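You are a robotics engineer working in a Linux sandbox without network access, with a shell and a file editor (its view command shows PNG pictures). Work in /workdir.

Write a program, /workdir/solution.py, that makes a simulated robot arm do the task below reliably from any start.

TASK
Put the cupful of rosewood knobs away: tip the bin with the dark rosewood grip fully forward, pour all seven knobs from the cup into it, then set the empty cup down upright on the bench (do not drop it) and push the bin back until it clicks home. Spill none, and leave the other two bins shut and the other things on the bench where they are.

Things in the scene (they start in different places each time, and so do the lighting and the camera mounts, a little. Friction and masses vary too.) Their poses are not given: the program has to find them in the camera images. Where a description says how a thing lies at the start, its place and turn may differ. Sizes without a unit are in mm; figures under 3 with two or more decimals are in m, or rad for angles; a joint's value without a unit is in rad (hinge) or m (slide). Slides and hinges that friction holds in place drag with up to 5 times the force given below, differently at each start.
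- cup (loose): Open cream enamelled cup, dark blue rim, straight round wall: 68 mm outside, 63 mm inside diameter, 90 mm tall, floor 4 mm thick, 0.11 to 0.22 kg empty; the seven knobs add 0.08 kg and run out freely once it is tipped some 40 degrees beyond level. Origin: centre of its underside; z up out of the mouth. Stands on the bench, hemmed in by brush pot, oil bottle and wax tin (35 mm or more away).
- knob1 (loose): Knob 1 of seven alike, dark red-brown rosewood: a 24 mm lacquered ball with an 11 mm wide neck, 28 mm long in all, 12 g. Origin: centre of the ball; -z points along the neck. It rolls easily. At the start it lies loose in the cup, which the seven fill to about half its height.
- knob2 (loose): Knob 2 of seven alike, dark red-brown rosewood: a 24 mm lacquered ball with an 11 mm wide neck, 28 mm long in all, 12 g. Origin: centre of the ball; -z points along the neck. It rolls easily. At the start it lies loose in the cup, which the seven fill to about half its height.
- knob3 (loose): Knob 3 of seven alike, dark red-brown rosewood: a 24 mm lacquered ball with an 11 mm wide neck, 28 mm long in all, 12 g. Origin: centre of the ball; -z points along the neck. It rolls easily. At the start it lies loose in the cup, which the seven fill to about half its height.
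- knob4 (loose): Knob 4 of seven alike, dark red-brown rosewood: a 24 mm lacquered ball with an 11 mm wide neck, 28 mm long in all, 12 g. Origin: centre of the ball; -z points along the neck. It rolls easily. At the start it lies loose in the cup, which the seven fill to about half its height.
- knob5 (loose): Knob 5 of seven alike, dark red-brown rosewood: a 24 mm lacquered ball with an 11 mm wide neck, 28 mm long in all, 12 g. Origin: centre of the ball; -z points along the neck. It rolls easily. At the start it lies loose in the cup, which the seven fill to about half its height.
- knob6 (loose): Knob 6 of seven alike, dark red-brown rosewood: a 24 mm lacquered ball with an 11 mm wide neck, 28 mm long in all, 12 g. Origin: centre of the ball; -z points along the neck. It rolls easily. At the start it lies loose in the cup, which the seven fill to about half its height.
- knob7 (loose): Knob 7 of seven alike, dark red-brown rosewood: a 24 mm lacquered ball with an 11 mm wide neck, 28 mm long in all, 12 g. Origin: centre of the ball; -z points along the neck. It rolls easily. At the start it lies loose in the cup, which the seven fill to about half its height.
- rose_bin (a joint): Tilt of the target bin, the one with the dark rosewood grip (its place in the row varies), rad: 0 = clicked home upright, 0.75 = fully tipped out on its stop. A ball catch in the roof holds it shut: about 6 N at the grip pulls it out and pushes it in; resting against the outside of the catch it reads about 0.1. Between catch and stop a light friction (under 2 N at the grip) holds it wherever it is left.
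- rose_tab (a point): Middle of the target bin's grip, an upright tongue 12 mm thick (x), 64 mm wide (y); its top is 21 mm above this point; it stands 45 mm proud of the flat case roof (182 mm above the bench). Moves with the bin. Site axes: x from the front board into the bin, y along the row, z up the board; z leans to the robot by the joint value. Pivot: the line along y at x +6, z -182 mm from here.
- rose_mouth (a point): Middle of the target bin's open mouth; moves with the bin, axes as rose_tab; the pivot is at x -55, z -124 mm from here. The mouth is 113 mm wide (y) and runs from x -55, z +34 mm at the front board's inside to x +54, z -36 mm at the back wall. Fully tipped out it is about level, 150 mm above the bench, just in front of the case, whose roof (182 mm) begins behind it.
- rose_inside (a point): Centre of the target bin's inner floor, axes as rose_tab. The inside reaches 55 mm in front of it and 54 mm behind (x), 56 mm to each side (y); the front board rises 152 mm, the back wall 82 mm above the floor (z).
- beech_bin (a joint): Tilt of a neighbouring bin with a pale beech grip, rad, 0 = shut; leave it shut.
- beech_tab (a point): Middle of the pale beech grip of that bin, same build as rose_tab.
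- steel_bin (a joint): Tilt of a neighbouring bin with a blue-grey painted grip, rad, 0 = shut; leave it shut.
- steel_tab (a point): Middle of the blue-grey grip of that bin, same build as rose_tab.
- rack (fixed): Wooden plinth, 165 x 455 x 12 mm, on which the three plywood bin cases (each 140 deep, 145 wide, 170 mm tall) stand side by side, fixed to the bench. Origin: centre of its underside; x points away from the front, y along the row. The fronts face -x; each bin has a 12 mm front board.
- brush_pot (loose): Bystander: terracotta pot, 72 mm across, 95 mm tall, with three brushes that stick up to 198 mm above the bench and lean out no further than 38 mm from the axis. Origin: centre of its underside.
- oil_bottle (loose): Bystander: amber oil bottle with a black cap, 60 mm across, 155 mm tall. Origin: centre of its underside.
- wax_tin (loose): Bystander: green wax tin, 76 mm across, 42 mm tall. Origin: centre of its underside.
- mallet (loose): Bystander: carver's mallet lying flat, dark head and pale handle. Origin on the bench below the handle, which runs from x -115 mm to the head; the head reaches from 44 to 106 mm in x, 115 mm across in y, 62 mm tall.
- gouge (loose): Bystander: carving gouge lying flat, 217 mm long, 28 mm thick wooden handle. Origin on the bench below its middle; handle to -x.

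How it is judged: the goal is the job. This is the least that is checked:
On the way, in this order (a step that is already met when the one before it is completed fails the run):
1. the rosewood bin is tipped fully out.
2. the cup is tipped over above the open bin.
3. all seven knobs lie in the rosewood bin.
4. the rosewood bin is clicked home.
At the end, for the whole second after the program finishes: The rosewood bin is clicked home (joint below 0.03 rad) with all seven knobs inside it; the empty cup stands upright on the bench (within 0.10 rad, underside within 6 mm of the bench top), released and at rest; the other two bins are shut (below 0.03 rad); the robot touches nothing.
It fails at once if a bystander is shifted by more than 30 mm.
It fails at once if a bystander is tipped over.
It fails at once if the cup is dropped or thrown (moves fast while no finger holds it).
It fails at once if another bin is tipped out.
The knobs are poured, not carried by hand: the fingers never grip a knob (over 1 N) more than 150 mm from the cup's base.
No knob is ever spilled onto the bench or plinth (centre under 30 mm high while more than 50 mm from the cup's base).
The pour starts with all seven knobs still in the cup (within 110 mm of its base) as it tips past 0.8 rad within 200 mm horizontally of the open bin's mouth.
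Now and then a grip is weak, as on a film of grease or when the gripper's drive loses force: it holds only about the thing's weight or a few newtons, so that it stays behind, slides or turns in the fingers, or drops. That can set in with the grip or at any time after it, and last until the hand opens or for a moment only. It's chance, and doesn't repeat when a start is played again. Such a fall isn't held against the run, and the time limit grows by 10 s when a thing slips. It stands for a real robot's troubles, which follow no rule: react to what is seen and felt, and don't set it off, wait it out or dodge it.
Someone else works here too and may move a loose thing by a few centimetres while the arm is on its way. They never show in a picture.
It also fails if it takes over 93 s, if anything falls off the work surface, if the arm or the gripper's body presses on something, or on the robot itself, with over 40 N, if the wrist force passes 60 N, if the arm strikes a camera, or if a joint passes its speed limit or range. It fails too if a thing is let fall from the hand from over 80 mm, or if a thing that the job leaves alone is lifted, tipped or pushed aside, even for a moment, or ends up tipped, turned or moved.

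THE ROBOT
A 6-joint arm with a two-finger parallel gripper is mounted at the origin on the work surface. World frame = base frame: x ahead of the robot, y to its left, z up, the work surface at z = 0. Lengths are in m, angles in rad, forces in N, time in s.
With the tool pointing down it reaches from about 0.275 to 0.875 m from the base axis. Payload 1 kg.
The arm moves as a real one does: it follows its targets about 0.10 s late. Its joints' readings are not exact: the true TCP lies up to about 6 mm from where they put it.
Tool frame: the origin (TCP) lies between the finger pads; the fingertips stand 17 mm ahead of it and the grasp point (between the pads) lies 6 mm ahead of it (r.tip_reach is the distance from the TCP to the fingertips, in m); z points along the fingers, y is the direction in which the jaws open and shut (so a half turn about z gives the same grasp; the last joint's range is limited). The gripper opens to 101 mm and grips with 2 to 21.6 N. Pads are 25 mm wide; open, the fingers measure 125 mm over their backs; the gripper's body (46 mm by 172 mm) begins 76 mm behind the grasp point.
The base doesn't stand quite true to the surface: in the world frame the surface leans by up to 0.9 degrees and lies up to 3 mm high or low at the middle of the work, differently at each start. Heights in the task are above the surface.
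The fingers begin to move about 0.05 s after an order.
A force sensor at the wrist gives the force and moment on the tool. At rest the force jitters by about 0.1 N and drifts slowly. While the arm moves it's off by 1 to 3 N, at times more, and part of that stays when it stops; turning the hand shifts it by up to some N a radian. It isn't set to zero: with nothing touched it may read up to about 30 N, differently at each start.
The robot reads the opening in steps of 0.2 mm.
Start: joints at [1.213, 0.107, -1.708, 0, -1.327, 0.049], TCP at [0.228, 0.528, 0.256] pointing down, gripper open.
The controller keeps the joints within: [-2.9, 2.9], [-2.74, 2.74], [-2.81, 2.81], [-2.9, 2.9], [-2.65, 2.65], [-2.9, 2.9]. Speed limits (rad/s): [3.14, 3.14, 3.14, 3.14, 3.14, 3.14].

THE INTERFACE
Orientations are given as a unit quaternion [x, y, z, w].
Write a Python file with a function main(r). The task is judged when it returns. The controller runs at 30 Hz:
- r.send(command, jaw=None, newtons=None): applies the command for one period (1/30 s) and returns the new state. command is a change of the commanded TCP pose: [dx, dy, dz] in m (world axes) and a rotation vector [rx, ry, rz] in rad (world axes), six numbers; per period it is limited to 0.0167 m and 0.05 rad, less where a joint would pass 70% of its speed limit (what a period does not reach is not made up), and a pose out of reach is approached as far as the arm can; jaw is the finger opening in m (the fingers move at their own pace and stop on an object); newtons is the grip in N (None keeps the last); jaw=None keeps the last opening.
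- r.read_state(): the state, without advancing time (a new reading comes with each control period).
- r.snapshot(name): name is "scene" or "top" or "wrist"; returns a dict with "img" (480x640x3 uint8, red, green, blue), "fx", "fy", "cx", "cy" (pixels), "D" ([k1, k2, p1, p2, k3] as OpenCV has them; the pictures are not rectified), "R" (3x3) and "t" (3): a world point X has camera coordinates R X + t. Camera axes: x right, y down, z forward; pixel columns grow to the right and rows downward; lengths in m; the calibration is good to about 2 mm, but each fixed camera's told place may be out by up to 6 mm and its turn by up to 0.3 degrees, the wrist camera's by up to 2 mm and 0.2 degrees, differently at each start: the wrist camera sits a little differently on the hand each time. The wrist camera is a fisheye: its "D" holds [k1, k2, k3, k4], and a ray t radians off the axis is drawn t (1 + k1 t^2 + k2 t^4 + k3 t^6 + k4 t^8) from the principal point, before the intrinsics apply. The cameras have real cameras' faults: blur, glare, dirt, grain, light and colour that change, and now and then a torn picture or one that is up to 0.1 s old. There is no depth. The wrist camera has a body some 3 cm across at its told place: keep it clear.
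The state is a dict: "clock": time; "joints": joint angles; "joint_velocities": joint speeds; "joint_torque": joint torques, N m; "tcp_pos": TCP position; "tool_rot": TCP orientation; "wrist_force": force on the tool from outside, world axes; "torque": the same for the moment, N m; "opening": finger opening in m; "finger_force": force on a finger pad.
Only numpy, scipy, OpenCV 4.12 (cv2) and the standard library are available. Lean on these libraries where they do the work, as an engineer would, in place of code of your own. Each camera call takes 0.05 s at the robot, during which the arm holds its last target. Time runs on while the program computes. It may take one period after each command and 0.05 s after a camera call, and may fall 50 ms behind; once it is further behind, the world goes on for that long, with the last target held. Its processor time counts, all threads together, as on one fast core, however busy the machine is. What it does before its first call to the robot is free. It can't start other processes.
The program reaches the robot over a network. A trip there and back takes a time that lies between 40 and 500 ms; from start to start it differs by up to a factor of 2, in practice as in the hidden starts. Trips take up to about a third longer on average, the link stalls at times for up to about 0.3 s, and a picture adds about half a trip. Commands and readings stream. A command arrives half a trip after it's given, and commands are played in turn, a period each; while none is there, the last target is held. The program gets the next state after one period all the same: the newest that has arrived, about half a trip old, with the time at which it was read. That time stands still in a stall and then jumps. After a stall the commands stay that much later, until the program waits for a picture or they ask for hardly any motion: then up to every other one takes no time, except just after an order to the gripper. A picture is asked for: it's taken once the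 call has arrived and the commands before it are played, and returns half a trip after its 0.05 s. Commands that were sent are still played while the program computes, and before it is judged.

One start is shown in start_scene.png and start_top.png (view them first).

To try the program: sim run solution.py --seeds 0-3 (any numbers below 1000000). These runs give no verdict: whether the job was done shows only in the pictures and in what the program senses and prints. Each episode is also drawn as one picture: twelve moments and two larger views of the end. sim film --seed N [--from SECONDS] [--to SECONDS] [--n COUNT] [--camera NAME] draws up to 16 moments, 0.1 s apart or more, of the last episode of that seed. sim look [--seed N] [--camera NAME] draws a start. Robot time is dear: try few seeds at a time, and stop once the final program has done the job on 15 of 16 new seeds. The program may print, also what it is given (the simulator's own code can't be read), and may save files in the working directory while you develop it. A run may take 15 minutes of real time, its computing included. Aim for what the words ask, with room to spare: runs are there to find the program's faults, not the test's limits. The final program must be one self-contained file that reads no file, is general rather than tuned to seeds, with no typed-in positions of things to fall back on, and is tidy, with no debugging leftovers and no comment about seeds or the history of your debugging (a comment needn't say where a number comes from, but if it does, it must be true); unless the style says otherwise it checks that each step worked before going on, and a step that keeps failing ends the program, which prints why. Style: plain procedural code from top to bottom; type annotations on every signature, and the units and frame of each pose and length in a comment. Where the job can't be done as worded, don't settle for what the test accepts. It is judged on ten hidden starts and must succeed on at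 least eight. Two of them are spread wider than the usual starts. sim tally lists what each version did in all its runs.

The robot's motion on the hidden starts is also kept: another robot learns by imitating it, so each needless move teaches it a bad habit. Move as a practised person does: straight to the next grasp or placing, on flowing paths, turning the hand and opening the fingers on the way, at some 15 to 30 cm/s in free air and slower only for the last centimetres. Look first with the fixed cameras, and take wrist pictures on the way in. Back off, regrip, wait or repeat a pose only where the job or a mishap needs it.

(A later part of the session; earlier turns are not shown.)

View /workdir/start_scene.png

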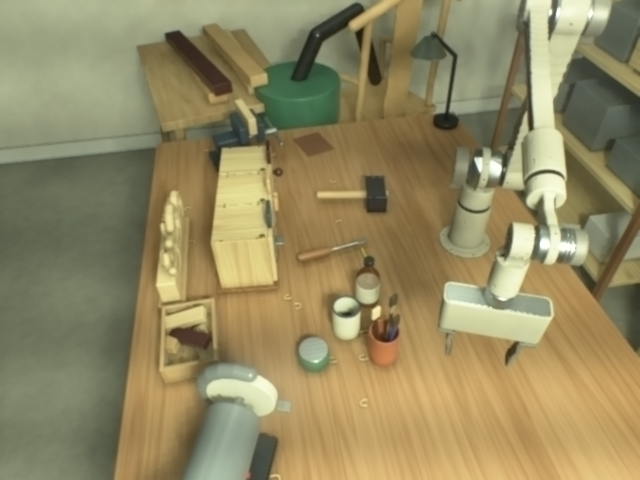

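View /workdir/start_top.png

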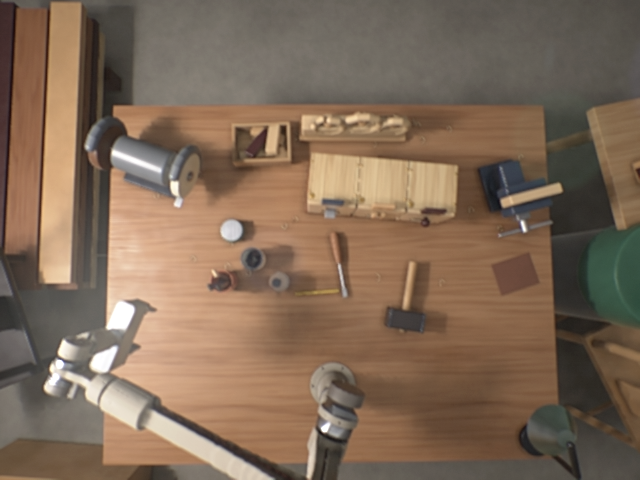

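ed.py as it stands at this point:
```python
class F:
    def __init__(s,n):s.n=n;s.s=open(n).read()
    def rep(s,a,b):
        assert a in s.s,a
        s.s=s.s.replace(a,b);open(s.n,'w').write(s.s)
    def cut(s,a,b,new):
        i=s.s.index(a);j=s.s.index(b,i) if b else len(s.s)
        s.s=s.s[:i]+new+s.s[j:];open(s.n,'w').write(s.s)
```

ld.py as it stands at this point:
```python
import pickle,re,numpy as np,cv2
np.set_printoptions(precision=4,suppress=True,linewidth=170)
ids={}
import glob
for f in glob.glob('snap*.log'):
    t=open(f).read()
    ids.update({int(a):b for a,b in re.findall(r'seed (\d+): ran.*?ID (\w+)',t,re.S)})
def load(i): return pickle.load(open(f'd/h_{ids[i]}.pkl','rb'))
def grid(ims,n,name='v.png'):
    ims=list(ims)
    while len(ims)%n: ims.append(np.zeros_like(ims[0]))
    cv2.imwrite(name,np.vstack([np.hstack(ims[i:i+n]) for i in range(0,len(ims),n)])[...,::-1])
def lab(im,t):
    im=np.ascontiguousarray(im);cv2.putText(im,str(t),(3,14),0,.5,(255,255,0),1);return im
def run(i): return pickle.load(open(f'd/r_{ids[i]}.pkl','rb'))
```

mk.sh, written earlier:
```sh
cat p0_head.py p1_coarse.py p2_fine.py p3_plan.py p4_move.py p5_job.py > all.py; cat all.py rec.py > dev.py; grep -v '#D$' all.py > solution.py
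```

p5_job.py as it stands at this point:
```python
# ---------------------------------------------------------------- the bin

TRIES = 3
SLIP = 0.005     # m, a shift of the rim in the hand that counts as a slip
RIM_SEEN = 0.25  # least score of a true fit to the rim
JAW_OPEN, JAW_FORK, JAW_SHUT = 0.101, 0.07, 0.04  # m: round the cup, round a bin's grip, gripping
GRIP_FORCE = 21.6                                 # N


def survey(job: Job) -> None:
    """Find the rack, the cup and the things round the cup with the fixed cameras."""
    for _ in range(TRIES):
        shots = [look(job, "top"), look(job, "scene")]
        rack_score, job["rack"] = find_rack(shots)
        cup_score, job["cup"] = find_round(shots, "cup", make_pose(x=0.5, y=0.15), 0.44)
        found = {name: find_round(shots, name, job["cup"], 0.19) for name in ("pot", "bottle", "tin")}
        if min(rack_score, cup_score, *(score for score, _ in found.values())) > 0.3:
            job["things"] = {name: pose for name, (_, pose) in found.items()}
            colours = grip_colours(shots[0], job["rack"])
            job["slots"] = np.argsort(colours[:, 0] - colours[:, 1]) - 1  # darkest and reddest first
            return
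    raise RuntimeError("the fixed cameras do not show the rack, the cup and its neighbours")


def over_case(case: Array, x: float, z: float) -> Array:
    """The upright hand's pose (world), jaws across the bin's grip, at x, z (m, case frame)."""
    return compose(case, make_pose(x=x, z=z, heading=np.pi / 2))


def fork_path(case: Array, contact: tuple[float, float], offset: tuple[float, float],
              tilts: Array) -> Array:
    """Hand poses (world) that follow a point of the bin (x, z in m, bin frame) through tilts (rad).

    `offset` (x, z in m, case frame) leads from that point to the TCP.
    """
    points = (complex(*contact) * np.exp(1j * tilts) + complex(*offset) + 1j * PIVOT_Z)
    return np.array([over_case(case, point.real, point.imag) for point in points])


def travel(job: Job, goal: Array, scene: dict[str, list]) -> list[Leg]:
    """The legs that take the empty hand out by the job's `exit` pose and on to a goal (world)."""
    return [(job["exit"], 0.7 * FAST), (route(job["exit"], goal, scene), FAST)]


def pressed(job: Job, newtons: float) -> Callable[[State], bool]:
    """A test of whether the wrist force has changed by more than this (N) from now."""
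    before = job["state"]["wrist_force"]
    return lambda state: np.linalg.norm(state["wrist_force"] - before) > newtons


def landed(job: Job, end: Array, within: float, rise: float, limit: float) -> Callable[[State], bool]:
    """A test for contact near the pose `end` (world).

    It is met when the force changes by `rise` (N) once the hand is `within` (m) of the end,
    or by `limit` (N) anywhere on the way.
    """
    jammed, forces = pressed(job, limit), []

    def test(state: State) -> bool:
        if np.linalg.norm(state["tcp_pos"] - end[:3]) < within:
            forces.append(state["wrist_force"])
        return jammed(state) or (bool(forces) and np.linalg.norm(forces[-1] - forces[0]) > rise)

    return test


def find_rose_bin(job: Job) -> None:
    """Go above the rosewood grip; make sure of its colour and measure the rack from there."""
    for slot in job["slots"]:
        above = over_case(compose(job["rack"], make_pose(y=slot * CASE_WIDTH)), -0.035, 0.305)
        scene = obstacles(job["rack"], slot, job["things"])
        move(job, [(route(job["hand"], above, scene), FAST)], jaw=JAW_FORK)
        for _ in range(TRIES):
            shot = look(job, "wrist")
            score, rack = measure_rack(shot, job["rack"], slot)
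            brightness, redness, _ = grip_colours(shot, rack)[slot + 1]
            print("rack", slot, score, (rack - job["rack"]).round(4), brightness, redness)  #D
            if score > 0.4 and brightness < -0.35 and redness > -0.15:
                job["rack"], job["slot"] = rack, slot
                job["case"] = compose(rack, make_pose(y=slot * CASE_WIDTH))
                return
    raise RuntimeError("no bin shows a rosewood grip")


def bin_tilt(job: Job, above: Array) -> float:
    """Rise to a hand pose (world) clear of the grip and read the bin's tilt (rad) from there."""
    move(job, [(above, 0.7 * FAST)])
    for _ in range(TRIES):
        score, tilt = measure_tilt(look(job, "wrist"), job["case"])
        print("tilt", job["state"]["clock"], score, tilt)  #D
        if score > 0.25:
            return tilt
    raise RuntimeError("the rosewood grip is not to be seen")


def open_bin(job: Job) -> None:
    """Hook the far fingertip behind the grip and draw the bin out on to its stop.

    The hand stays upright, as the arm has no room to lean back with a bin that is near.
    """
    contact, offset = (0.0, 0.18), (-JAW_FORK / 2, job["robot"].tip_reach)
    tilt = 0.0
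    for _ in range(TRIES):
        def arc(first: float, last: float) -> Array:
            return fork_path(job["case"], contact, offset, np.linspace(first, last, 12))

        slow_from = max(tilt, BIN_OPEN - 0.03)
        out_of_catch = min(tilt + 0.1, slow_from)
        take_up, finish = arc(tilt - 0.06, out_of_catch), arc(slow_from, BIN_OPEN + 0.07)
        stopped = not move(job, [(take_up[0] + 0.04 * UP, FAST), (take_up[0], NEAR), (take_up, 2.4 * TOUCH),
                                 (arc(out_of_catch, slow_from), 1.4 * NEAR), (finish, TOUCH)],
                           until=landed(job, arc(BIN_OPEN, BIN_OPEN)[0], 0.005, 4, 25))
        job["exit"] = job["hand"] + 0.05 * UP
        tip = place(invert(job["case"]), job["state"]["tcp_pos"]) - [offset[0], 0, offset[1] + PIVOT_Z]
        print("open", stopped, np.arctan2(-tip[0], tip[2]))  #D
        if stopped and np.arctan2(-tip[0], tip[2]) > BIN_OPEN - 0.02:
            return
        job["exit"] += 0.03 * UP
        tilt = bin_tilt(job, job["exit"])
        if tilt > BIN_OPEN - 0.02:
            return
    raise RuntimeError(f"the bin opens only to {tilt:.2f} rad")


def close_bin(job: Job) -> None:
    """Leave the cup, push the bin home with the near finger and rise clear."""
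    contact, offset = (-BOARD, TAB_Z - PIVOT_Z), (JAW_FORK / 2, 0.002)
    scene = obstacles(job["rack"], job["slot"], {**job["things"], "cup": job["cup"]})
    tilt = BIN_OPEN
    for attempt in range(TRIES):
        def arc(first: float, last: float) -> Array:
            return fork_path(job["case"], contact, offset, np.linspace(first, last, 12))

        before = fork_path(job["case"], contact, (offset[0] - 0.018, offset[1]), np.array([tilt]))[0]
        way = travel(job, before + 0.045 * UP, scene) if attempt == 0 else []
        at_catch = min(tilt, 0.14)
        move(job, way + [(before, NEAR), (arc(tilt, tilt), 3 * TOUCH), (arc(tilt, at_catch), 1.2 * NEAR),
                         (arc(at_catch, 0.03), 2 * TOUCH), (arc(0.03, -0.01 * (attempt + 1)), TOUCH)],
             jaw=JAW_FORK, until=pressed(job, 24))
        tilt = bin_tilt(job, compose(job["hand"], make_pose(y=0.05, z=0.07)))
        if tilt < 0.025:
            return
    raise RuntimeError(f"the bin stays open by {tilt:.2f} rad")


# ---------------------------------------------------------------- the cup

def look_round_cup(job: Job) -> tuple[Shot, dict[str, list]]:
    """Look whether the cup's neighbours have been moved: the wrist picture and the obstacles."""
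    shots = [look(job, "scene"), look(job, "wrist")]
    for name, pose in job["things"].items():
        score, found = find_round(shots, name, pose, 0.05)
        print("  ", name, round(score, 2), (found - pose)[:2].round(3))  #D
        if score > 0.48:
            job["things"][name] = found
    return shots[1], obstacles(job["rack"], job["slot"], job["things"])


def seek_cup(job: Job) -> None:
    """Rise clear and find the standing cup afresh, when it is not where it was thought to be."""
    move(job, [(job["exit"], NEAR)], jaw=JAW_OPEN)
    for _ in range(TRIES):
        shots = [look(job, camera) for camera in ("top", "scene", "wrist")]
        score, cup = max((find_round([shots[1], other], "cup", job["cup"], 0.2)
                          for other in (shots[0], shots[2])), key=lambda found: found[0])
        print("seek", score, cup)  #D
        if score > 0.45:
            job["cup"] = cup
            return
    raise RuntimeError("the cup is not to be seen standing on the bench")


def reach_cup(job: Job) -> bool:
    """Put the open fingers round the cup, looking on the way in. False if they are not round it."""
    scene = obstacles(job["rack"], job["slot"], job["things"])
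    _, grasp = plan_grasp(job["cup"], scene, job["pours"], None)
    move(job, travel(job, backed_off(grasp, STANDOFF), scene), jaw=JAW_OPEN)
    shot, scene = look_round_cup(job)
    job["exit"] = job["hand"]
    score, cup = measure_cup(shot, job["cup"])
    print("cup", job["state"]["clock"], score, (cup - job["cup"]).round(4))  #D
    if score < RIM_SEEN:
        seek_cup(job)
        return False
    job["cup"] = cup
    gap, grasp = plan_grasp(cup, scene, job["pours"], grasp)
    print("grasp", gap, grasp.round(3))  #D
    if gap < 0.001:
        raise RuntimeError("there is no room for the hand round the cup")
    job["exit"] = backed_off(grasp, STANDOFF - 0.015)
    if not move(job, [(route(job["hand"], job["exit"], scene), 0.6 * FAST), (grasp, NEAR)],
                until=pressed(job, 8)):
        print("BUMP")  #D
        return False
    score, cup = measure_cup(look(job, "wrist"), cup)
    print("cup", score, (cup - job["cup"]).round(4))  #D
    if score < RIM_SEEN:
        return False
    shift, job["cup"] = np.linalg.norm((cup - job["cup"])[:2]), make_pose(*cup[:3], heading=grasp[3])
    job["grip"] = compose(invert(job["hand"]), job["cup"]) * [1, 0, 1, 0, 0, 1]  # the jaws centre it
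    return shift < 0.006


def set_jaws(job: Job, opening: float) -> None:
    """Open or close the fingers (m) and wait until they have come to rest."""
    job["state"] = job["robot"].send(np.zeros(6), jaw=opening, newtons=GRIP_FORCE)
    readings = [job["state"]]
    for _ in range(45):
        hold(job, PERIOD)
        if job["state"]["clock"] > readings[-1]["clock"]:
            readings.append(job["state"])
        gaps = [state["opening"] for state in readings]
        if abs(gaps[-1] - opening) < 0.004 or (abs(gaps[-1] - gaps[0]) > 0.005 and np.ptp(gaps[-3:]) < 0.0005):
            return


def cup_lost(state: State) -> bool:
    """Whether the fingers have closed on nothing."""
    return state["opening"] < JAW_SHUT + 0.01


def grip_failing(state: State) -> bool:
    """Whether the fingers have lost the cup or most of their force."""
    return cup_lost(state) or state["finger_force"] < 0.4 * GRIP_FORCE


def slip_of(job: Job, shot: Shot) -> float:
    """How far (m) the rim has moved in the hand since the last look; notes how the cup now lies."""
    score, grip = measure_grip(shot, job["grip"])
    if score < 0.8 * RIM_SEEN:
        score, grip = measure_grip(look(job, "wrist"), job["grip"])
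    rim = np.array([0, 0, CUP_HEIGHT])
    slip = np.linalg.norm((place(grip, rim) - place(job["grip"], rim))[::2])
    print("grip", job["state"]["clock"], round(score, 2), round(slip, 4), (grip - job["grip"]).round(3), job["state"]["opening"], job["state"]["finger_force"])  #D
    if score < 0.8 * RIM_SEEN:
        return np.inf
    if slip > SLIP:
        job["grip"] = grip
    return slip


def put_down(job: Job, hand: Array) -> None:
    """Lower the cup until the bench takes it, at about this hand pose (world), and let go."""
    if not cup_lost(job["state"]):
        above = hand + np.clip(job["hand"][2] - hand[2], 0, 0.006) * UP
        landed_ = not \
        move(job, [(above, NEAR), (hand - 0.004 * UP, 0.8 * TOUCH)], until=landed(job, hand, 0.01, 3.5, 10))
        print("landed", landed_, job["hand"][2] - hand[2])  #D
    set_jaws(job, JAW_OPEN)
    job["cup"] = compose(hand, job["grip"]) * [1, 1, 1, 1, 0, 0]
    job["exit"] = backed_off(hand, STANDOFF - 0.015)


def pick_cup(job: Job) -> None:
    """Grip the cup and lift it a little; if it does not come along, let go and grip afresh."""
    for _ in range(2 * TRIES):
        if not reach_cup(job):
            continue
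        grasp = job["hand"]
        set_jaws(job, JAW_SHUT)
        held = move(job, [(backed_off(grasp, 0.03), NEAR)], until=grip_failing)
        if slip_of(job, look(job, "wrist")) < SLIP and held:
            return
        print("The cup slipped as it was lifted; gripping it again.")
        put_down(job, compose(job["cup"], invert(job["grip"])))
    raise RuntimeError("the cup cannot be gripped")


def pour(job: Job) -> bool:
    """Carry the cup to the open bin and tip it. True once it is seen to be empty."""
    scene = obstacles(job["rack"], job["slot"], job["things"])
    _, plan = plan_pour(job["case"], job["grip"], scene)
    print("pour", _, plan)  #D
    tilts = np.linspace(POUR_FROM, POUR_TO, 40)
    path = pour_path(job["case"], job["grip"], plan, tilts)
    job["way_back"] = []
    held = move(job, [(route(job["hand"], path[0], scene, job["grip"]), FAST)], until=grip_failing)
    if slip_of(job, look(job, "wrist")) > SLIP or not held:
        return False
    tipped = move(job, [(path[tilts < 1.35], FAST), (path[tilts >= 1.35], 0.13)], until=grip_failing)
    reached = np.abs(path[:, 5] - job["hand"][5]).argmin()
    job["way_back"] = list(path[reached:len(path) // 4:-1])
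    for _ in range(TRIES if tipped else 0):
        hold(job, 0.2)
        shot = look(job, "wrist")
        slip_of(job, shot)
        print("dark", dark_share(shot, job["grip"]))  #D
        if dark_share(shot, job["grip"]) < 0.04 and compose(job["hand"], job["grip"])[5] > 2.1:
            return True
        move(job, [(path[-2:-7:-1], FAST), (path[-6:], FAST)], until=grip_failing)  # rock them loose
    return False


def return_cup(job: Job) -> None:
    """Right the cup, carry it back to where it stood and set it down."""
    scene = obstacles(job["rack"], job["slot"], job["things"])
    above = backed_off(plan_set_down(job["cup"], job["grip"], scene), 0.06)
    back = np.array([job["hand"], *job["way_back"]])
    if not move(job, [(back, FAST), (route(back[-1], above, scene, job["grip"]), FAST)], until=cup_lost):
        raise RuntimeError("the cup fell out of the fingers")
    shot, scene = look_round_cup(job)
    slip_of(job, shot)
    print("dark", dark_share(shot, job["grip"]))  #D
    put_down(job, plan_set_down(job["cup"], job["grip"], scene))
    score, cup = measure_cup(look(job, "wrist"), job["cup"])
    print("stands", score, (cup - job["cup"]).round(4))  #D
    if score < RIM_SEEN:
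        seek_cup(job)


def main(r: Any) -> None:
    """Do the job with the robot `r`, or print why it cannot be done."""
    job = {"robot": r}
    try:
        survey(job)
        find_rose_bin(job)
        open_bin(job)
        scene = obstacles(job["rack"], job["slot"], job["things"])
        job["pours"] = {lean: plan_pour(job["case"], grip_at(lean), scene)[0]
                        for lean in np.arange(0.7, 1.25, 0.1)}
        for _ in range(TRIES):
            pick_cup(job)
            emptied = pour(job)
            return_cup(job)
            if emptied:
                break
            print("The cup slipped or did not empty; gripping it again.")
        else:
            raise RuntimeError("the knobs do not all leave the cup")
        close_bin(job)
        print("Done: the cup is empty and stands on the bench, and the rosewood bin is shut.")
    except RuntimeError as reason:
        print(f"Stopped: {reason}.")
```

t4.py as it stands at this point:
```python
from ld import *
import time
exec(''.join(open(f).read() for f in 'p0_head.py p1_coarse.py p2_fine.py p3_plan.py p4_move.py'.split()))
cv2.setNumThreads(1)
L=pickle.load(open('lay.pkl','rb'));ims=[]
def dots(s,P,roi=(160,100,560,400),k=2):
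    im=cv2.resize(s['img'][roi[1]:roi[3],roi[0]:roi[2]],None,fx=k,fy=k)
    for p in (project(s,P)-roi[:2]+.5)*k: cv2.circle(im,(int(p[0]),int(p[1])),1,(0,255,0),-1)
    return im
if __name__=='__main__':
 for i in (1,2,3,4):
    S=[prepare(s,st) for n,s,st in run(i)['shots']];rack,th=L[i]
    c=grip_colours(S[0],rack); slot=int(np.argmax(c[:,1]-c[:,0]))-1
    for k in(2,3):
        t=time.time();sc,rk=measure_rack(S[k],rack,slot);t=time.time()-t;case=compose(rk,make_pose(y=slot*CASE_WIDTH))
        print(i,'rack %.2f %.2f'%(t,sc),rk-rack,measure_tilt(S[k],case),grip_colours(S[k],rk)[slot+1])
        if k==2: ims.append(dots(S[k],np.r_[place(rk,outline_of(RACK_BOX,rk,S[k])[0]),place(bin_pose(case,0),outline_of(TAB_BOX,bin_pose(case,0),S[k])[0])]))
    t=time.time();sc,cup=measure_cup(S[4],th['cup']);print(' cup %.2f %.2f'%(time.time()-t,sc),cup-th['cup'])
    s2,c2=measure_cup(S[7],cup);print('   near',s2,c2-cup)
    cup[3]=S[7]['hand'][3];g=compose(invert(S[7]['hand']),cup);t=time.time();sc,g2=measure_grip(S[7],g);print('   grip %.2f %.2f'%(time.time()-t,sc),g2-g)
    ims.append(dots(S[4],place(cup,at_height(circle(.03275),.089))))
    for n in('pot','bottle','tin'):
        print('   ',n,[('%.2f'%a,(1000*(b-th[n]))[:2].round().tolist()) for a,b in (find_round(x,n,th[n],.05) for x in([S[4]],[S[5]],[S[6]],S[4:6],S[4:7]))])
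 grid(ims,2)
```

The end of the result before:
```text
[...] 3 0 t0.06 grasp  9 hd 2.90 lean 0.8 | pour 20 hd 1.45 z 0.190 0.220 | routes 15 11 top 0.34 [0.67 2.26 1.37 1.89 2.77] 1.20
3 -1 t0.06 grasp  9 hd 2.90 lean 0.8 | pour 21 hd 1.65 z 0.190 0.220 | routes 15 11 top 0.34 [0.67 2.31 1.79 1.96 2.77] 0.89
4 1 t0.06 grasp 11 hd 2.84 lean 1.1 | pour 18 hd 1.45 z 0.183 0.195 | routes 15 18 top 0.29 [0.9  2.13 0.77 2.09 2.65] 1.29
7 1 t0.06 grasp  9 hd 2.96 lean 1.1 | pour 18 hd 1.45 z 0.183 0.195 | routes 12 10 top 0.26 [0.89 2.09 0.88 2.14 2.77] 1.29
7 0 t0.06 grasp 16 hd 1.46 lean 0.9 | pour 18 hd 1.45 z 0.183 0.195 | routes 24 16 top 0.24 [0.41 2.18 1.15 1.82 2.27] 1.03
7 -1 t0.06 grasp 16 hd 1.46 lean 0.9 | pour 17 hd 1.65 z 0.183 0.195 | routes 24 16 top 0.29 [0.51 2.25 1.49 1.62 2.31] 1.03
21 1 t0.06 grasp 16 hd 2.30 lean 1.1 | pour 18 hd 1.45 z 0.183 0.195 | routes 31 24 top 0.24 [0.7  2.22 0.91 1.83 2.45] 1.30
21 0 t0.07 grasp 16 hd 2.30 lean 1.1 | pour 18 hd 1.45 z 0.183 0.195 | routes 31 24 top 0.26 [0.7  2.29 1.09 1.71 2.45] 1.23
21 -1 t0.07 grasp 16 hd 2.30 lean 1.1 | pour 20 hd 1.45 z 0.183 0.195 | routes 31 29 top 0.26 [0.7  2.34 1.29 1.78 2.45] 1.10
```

```bash
cd /workdir; python3 - <<'E'
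from ed import F
f=F('p5_job.py')
f.rep("    if slip > SLIP:\n        job[\"grip\"]","    if slip > SLIP / 2:\n        job[\"grip\"]")
E
cat > summ.py <<'E'
import sys,re
for blk in re.split(r'(?m)^(?=seed \d+:)',open(sys.argv[1]).read()):
    if not blk.strip():continue
    L=blk.split('\n');o=[L[0].split(',')[0],re.search(r'\{.*\}',L[1]).group(0) if '{' in L[1] else L[1]]
    for l in L[2:]:
        w=l.replace('[',' ').replace(']',' ').split()
        if not w or w[0] in('printed:','ID','seed') or w[-1]=='run':continue
        f=lambda k,m=1:float(w[k])*m
        try:
            if w[0] in('pot','bottle','tin'):
                if f(1)>.48 and max(abs(f(2)),abs(f(3)))>.012:o.append(l.strip())
            elif w[0]=='rack':o.append('rack%s %.2f z%.0f c%.2f/%.2f'%(w[1],f(2),f(5,1e3),f(-2),f(-1)))
            elif w[0]=='tilt':o.append('tilt@%.1f %.2f %.3f'%(f(1),f(2),f(3)))
            elif w[0]=='open':o.append('open %s %.3f'%(w[1][0],f(2)))
            elif w[0]=='cup':o.append('cup %.2f %.0f,%.0f,%.0f'%(f(-7),f(-6,1e3),f(-5,1e3),f(-4,1e3)))
            elif w[0]=='grasp':o.append('gap%.0f h%.1f l%.1f'%(f(1,1e3),f(5),-f(7)))
            elif w[0]=='grip':o.append('g%.2f/%.0f'%(f(2),f(3,1e3))+(' !!'+l.strip() if f(3)>.005 or f(-1)<18 else ''))
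            elif w[0]=='pour':o.append('pour '+' '.join(w[2:]))
            elif w[0]=='dark':o.append('d%.2f'%f(1))
            elif w[0]=='landed':o.append('land%s%.0f'%(w[1][0],f(2,1e3)))
            elif w[0]=='stands':o.append('st%.2f'%f(1))
            elif w[0]=='Done:':o.append('DONE')
            else:o.append('<<'+l.strip()+'>>')
        except Exception:o.append(l)
    print(' | '.join(o))
E
sh mk.sh; sim run dev.py --seeds 8-19 > snap5.log; python3 summ.py snap5.log
```

```text
seed 8: ran (33.08 s | {'wrist_N': 9.28, 'joint_speed': 0.47} | rack0 1.07 z5 c-0.76/0.29 | open T 0.762 | cup 0.60 2,4,3 | gap30 h2.7 l0.9 | cup 0.63 -0,-0,-0 | g0.61/1 | pour 1.45 0.183 0.195 | g0.52/2 | g0.45/4 | d0.00 | g0.70/1 | d0.00 | landT-3 | st0.71 | tilt@31.8 0.48 -0.005 | DONE
seed 9: ran (36.18 s | {'wrist_N': 10.35, 'joint_speed': 0.67} | rack-1 1.19 z4 c-0.84/0.11 | open T 0.768 | cup 0.61 1,-3,2 | gap25 h2.7 l0.9 | cup 0.72 -0,-0,-1 | g0.69/1 | pour 1.65 0.183 0.195 | g0.49/0 | g0.39/3 | d0.00 | g0.72/0 | d0.00 | landT-4 | st0.76 | tilt@34.8 0.47 0.005 | DONE
seed 10: ran (30.16 s | {'wrist_N': 10.98, 'joint_speed': 0.47} | rack1 0.89 z2 c-0.76/0.19 | open T 0.744 | cup 0.61 3,-1,6 | gap32 h1.8 l0.8 | cup 0.72 0,-1,0 | g0.71/0 | pour 1.45 0.183 0.195 | g0.66/1 | g0.49/2 | d0.00 | g0.73/2 | d0.00 | landT-0 | st0.74 | tilt@28.8 0.57 -0.005 | DONE
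seed 11: ran (30.59 s | {'wrist_N': 12.45, 'joint_speed': 0.47} | rack1 0.64 z2 c-0.76/0.30 | open T 0.770 | cup 0.59 7,3,-1 | gap17 h2.2 l0.9 | cup 0.66 -0,-1,0 | g0.64/0 | pour 1.45 0.183 0.195 | g0.48/1 | g0.35/4 | d0.00 | g0.70/0 | d0.00 | landT-4 | st0.71 | tilt@29.3 0.45 -0.000 | DONE
seed 12: ran (32.0 s | {'wrist_N': 11.03, 'joint_speed': 0.47} | rack0 1.00 z11 c-1.02/0.37 | open T 0.776 | cup 0.75 1,2,6 | gap25 h2.5 l0.9 | cup 0.80 -0,-0,-0 | g0.78/0 | pour 1.45 0.183 0.195 | g0.56/1 | g0.40/6 !!grip 19.025 0.4 0.0061 [ 0.003 -0.    -0.001  0.     0.    -0.092] 0.068068 21.57389205375308 | d0.00 | g0.81/1 | d0.00 | landT-2 | st0.83 | tilt@30.7 0.47 -0.000 | DONE
seed 13: ran (32.92 s | {'wrist_N': 11.2, 'joint_speed': 0.48} | rack-1 0.39 z-7 c-0.52/0.12 | rack-1 0.22 z-3 c-0.30/0.18 | rack-1 0.22 z-8 c-0.14/0.13 | rack0 1.16 z3 c-0.98/0.25 | open T 0.770 | cup 0.67 5,-2,6 | gap20 h2.2 l0.9 | cup 0.77 -0,-1,-1 | g0.73/1 | pour 1.45 0.183 0.195 | g0.55/0 | g0.40/5 !!grip 20.4333 0.4 0.0052 [ 0.002 -0.001 -0.001  0.     0.    -0.081] 0.066836 21.545501528307796 | d0.00 | g0.78/0 | d0.00 | landT-2 | st0.78 | tilt@31.6 0.53 -0.005 | DONE
seed 14: ran (31.42 s | {'wrist_N': 9.91, 'joint_speed': 0.48} | rack1 0.80 z5 c-0.97/0.32 | open T 0.768 | cup 0.62 6,-6,4 | gap23 h2.2 l0.8 | cup 0.71 0,-0,-1 | g0.70/1 | pour 1.45 0.183 0.195 | g0.56/1 | g0.38/4 | d0.00 | g0.72/0 | d0.00 | landT-3 | st0.74 | tilt@30.1 0.50 0.005 | DONE
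seed 15: ran (32.44 s | {'wrist_N': 10.9, 'joint_speed': 0.47} | rack0 1.01 z1 c-0.53/-0.06 | open T 0.764 | cup 0.60 5,-6,6 | gap27 h2.0 l0.9 | cup 0.78 0,0,-1 | g0.75/0 | pour 1.45 0.183 0.195 | g0.55/0 | g0.30/5 !!grip 19.2583 0.3 0.0054 [ 0.002  0.001 -0.001  0.     0.    -0.078] 0.067606 21.58238017522251 | d0.00 | g0.78/0 | d0.00 | landT-2 | st0.81 | tilt@31.1 0.32 -0.000 | DONE
seed 16: ran (31.74 s | {'wrist_N': 12.95, 'joint_speed': 0.47} | rack0 1.09 z9 c-0.93/0.20 | open T 0.768 | cup 0.67 5,0,6 | gap28 h2.2 l0.9 | cup 0.75 -0,-0,-1 | g0.72/0 | pour 1.45 0.183 0.195 | g0.49/1 | g0.34/3 | d0.00 | g0.76/1 | d0.00 | landT-3 | st0.79 | tilt@30.4 0.48 -0.000 | DONE
seed 17: ran (29.03 s | {'wrist_N': 11.24, 'joint_speed': 0.48} | rack1 0.75 z8 c-0.69/0.32 | open T 0.773 | cup 0.58 7,-3,11 | gap29 h2.6 l0.8 | cup 0.68 0,-0,-0 | g0.64/2 | pour 1.45 0.183 0.195 | g0.68/1 | g0.40/2 | d0.00 | g0.69/2 | d0.00 | landT-1 | st0.72 | tilt@27.7 0.47 -0.005 | DONE
seed 18: ran (32.46 s | {'wrist_N': 9.9, 'joint_speed': 0.47} | rack0 0.94 z11 c-0.83/0.11 | open F 0.783 | tilt@8.5 0.33 0.740 | cup 0.59 2,0,7 | gap29 h2.8 l0.9 | cup 0.65 -0,-0,-1 | g0.64/0 | pour 1.45 0.183 0.195 | g0.41/2 | g0.34/4 | d0.00 | g0.68/1 | d0.00 | landT-2 | st0.69 | tilt@31.1 0.44 -0.000 | DONE
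seed 19: ran (31.4 s | {'wrist_N': 8.91, 'joint_speed': 0.47} | rack0 0.98 z6 c-0.74/0.32 | open T 0.768 | cup 0.58 5,-5,5 | gap16 h2.2 l0.9 | cup 0.66 0,-0,-0 | g0.63/1 | pour 1.45 0.183 0.195 | g0.59/1 | g0.42/5 | d0.00 | g0.71/0 | d0.00 | landT-2 | st0.72 | tilt@30.1 0.50 -0.000 | DONE
```

```bash
cd /workdir; sim film --seed 12 --from 17.0 --to 18.6 --n 16 --camera wrist; cp $(ls -t pics/* | head -1) v.png; sim film --seed 12 --from 26.8 --to 28.3 --n 6 --camera wrist; cp $(ls -t pics/* | head -1) v2.png
```

View /workdir/v.png

View /workdir/v2.png

```text
picture: /workdir/pics/part_0_12.png
picture: /workdir/pics/part_1_12.png
```

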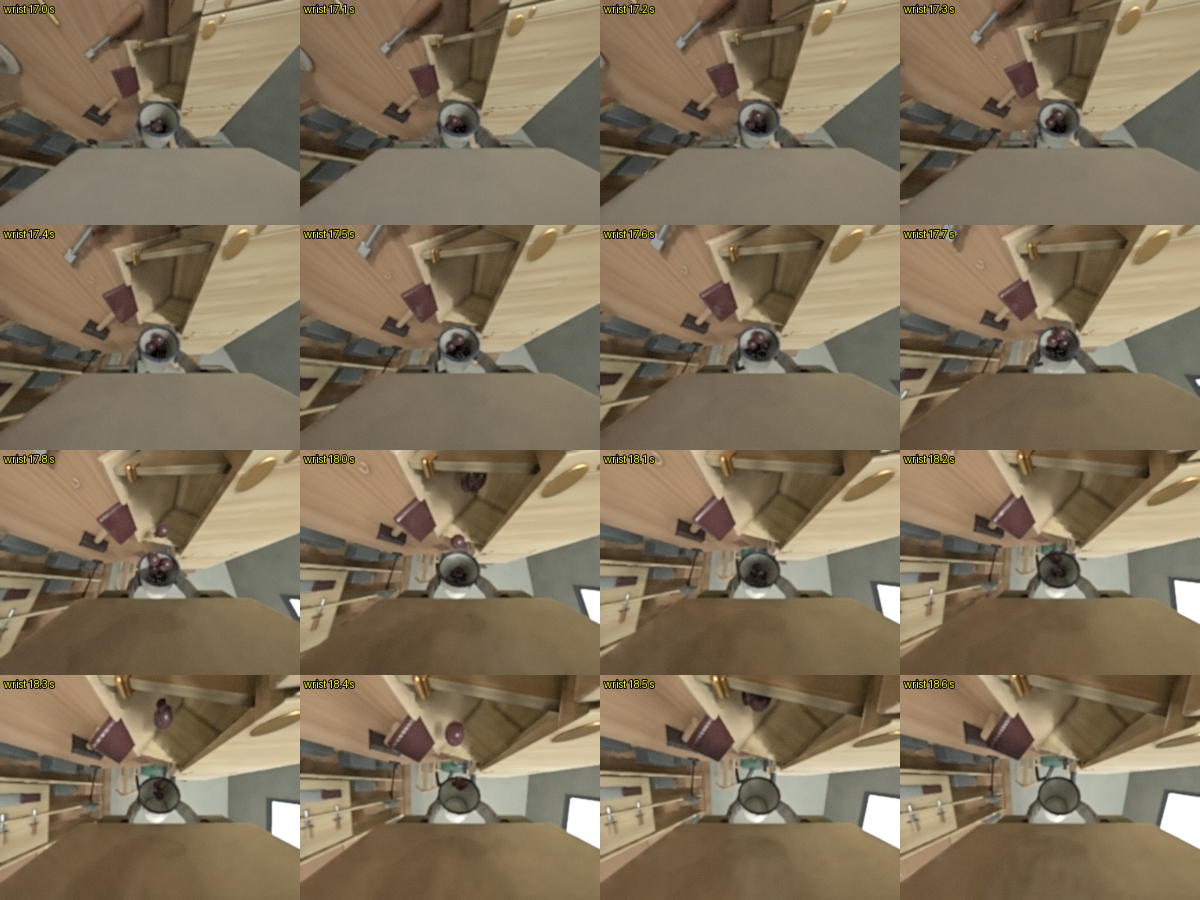

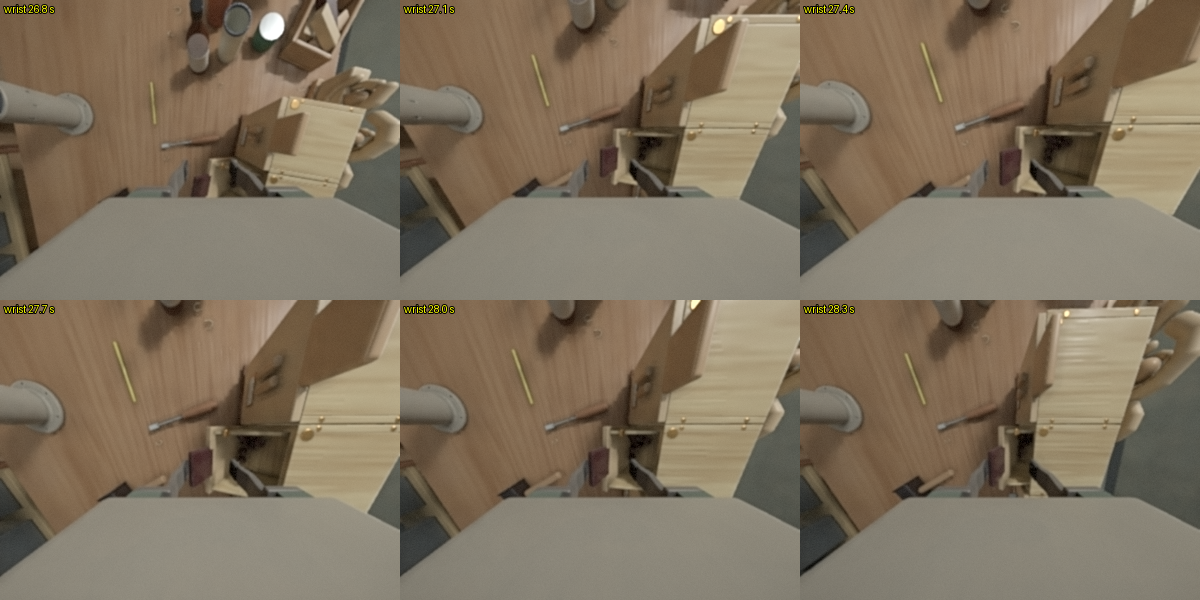

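```bash
cd /workdir; cat > ends.py <<'E'
from ld import *
import sys,os
ims=[]
for i in range(int(sys.argv[1]),int(sys.argv[2])+1):
    f=max(glob.glob(f'pics/film_*_{i}.png'),key=os.path.getmtime);im=cv2.imread(f)[760:1110,690:1150,::-1]
    ims.append(lab(cv2.convertScaleAbs(im,alpha=125/im.mean()),i))
grid(ims,4)
E
python3 ends.py 8 19
cat > t8.py <<'E'
exec(open('t4.py').read().split("if __name__")[0])
np.set_printoptions(precision=2,floatmode='fixed',sign=' ')
T=[0,1,1,-1,0,-1,-1,0,0,-1,1,1,0,0,1,0,0,1,0,0,-1,0,1,0]
for i in range(24):
    o=load(i);rack=L[i][0]
    print('%2d %2d'%(i,T[i]),*[np.roll(grip_colours(prepare(o[n],o['s']),rack),-T[i]-1,0).ravel() for n in('top','scene')])
for i in range(3,20):
    S=[prepare(s,st) for n,s,st in run(i)['shots'] if n=='wrist'];s=S[3 if i==13 else 0];_,rk=measure_rack(s,L[i][0],T[i]);o=[]
    for slot,s in [(T[i],s)]+([(T[i]+1,s)] if T[i]<1 else [])+([(-1,S[0])] if i==13 else []):
        y=slot*CASE_WIDTH+np.linspace(-.02,.02,7);P=np.array([np.c_[np.full(7,x),y,np.full(7,z)] for x,z in((-.006,TAB_Z),(-.012,TAB_Z-.02),(.09,ROOF_Z))])
        v=np.median(sample(s['smooth'],project(s,place(rk,P.reshape(-1,3))).reshape(3,7,2)),1);o+=[v[0]-v[2],v[1]-v[2],'|']
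    print(i,*o)
E
python3 t8.py
```

View /workdir/v.png

```text
 0  0 [-0.82  0.60 -0.31 -0.51 -0.35 -0.69 -0.11  0.12 -0.01] [-0.75  0.37 -0.04 -0.45 -0.09 -0.38 -0.18  0.02  0.04]
 1  1 [-0.58  0.42 -0.14 -0.61  0.13 -0.27 -0.20  0.30  0.19] [-0.64  0.17 -0.26 -0.57 -0.07 -0.34 -0.45  0.22  0.05]
 2  1 [-0.92  0.57 -0.24 -0.48  0.41  0.13 -0.76 -0.10 -0.64] [-0.81  0.49  0.05 -0.32  0.26  0.07 -0.70  0.07 -0.12]
 3 -1 [-0.87  0.49 -0.13 -0.29  0.25  0.11 -0.55 -0.20 -0.62] [-0.75  0.34 -0.03 -0.42  0.23  0.04 -0.51 -0.12 -0.36]
 4  0 [-0.82  0.51 -0.35 -0.29  0.35  0.06 -0.64 -0.26 -0.64] [-0.73  0.27 -0.12 -0.32  0.26 -0.02 -0.57 -0.02 -0.26]
 5 -1 [-0.69  0.29 -0.23 -0.51  0.02 -0.29 -0.30  0.35  0.19] [-0.81  0.36  0.05 -0.76  0.08 -0.15 -0.52  0.28  0.08]
 6 -1 [-0.88  0.32 -0.10 -0.63 -0.30 -0.54 -0.32  0.13  0.14] [-0.72  0.40  0.02 -0.61  0.04 -0.20 -0.34  0.29 -0.01]
 7  0 [-0.84  0.45 -0.32 -0.25  0.29  0.10 -0.67 -0.28 -0.58] [-0.71  0.16 -0.12 -0.30  0.05  0.07 -0.61 -0.07 -0.24]
 8  0 [-0.85  0.41 -0.26 -0.60 -0.28 -0.58 -0.29  0.21  0.09] [-0.75  0.53  0.11 -0.59  0.07 -0.15 -0.31  0.25  0.18]
 9 -1 [-0.56  0.42  0.06 -0.37  0.00 -0.09 -0.25  0.38  0.36] [-0.66  0.24 -0.20 -0.79  0.09 -0.32 -0.42  0.31  0.07]
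10  1 [-0.74  0.52 -0.29 -0.31  0.31  0.09 -0.58 -0.13 -0.52] [-0.73  0.22 -0.10 -0.41  0.17  0.05 -0.60 -0.08 -0.19]
11  1 [-0.38  0.47 -0.02 -0.14  0.23  0.34 -0.19  0.08 -0.03] [-0.78  0.31  0.03 -0.69  0.41  0.10 -0.67  0.03 -0.13]
12  0 [-1.11  0.75 -0.21 -0.48  0.56  0.17 -0.87  0.01 -0.61] [-0.50  0.12 -0.15 -0.32  0.22  0.06 -0.51 -0.03 -0.25]
13  0 [-0.55 -0.13 -0.15 -0.47 -0.17 -0.31 -0.44  0.12 -0.05] [-0.75  0.40  0.05 -0.63  0.08 -0.18 -0.20  0.16  0.06]
14  1 [-0.58  0.15 -0.30 -0.62 -0.20 -0.46 -0.31  0.22  0.07] [-0.93  0.48 -0.09 -0.82 -0.27 -0.63 -0.52  0.26  0.21]
15  0 [-0.80  0.28 -0.14 -0.65 -0.08 -0.43 -0.48  0.21  0.09] [-0.73  0.23 -0.00 -0.64 -0.05 -0.21 -0.35  0.19  0.09]
16  0 [-0.68  0.33 -0.20 -0.26  0.37  0.15 -0.60 -0.03 -0.43] [-0.32 -0.07 -0.15 -0.26 -0.00 -0.07 -0.34 -0.04 -0.17]
17  1 [-0.79  0.63 -0.26 -0.25  0.18  0.11 -0.60 -0.21 -0.57] [-0.77  0.44  0.08 -0.67  0.22 -0.05 -0.63  0.04 -0.16]
18  0 [-0.78  0.67  0.09 -0.14  0.22  0.35 -0.63  0.13 -0.14] [-0.71  0.13 -0.12 -0.24  0.14  0.00 -0.65 -0.13 -0.26]
19  0 [-0.94  0.55 -0.32 -0.38  0.34  0.02 -0.72 -0.18 -0.58] [-0.81  0.36 -0.04 -0.29  0.30  0.05 -0.65 -0.01 -0.28]
20 -1 [-0.80  0.40 -0.16 -0.58 -0.18 -0.45 -0.35  0.37  0.30] [-0.82  0.34 -0.01 -0.64 -0.04 -0.28 -0.29  0.12  0.08]
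21  0 [-0.87  0.57 -0.31 -0.40  0.42  0.10 -0.75 -0.11 -0.60] [-0.58  0.10 -0.17 -0.28  0.17 -0.07 -0.53 -0.07 -0.22]
22  1 [-0.88  0.64 -0.35 -0.28  0.10  0.03 -0.67 -0.30 -0.66] [-0.82  0.47  0.11 -0.40  0.15 -0.02 -0.68  0.21 -0.02]
23  0 [-0.82  0.69 -0.26 -0.34  0.45  0.17 -0.69 -0.07 -0.65] [-0.90  0.21  0.10 -0.40  0.10  0.14 -0.67 -0.11 -0.26]
3 [-0.57  0.16 -0.40] [-0.70  0.28 -0.01] | [ 0.05  0.06  0.02] [-0.40  0.22  0.11] |
4 [-0.73  0.33 -0.44] [-0.66  0.18 -0.28] | [-0.06  0.16  0.01] [-0.38  0.28  0.06] |
5 [-0.66  0.20 -0.38] [-0.76  0.26 -0.07] | [-0.54 -0.42 -0.51] [-0.79  0.07 -0.19] |
6 [-0.63  0.25 -0.34] [-0.50  0.24 -0.20] | [-0.48 -0.51 -0.58] [-0.31 -0.26 -0.37] |
7 [-0.71  0.22 -0.37] [-0.56  0.08 -0.20] | [-0.05  0.04  0.06] [-0.19  0.10  0.03] |
8 [-0.67  0.27 -0.37] [-0.68  0.19 -0.11] | [-0.44 -0.45 -0.60] [-0.58  0.00 -0.25] |
9 [-0.62  0.13 -0.43] [-0.67  0.15 -0.17] | [-0.36 -0.38 -0.47] [-0.44 -0.10 -0.23] |
10 [-0.68  0.27 -0.39] [-0.59  0.16 -0.25] |
11 [-0.65  0.27 -0.37] [-0.65  0.24 -0.10] |
12 [-0.67  0.28 -0.42] [-0.65  0.24 -0.05] | [-0.03  0.14  0.01] [-0.50  0.26  0.08] |
13 [-0.76  0.25 -0.33] [-0.87  0.23  0.01] | [-0.53 -0.47 -0.53] [-0.82 -0.02 -0.11] | [-0.11  0.07  0.10] [-0.51  0.19  0.19] |
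14 [-0.69  0.33 -0.33] [-0.83  0.22 -0.08] |
15 [-0.46 -0.01 -0.23] [-0.52 -0.04 -0.16] | [-0.47 -0.33 -0.55] [-0.74  0.09 -0.09] |
16 [-0.65  0.26 -0.40] [-0.82  0.18 -0.15] | [-0.01  0.08  0.03] [-0.52  0.27  0.10] |
17 [-0.70  0.33 -0.38] [-0.46  0.11 -0.25] |
18 [-0.65  0.12 -0.32] [-0.70  0.05 -0.11] | [-0.12  0.03  0.04] [-0.43  0.01 -0.04] |
19 [-0.62  0.28 -0.41] [-0.59  0.22 -0.23] | [-0.01  0.15 -0.01] [-0.24  0.21 -0.04] |
```

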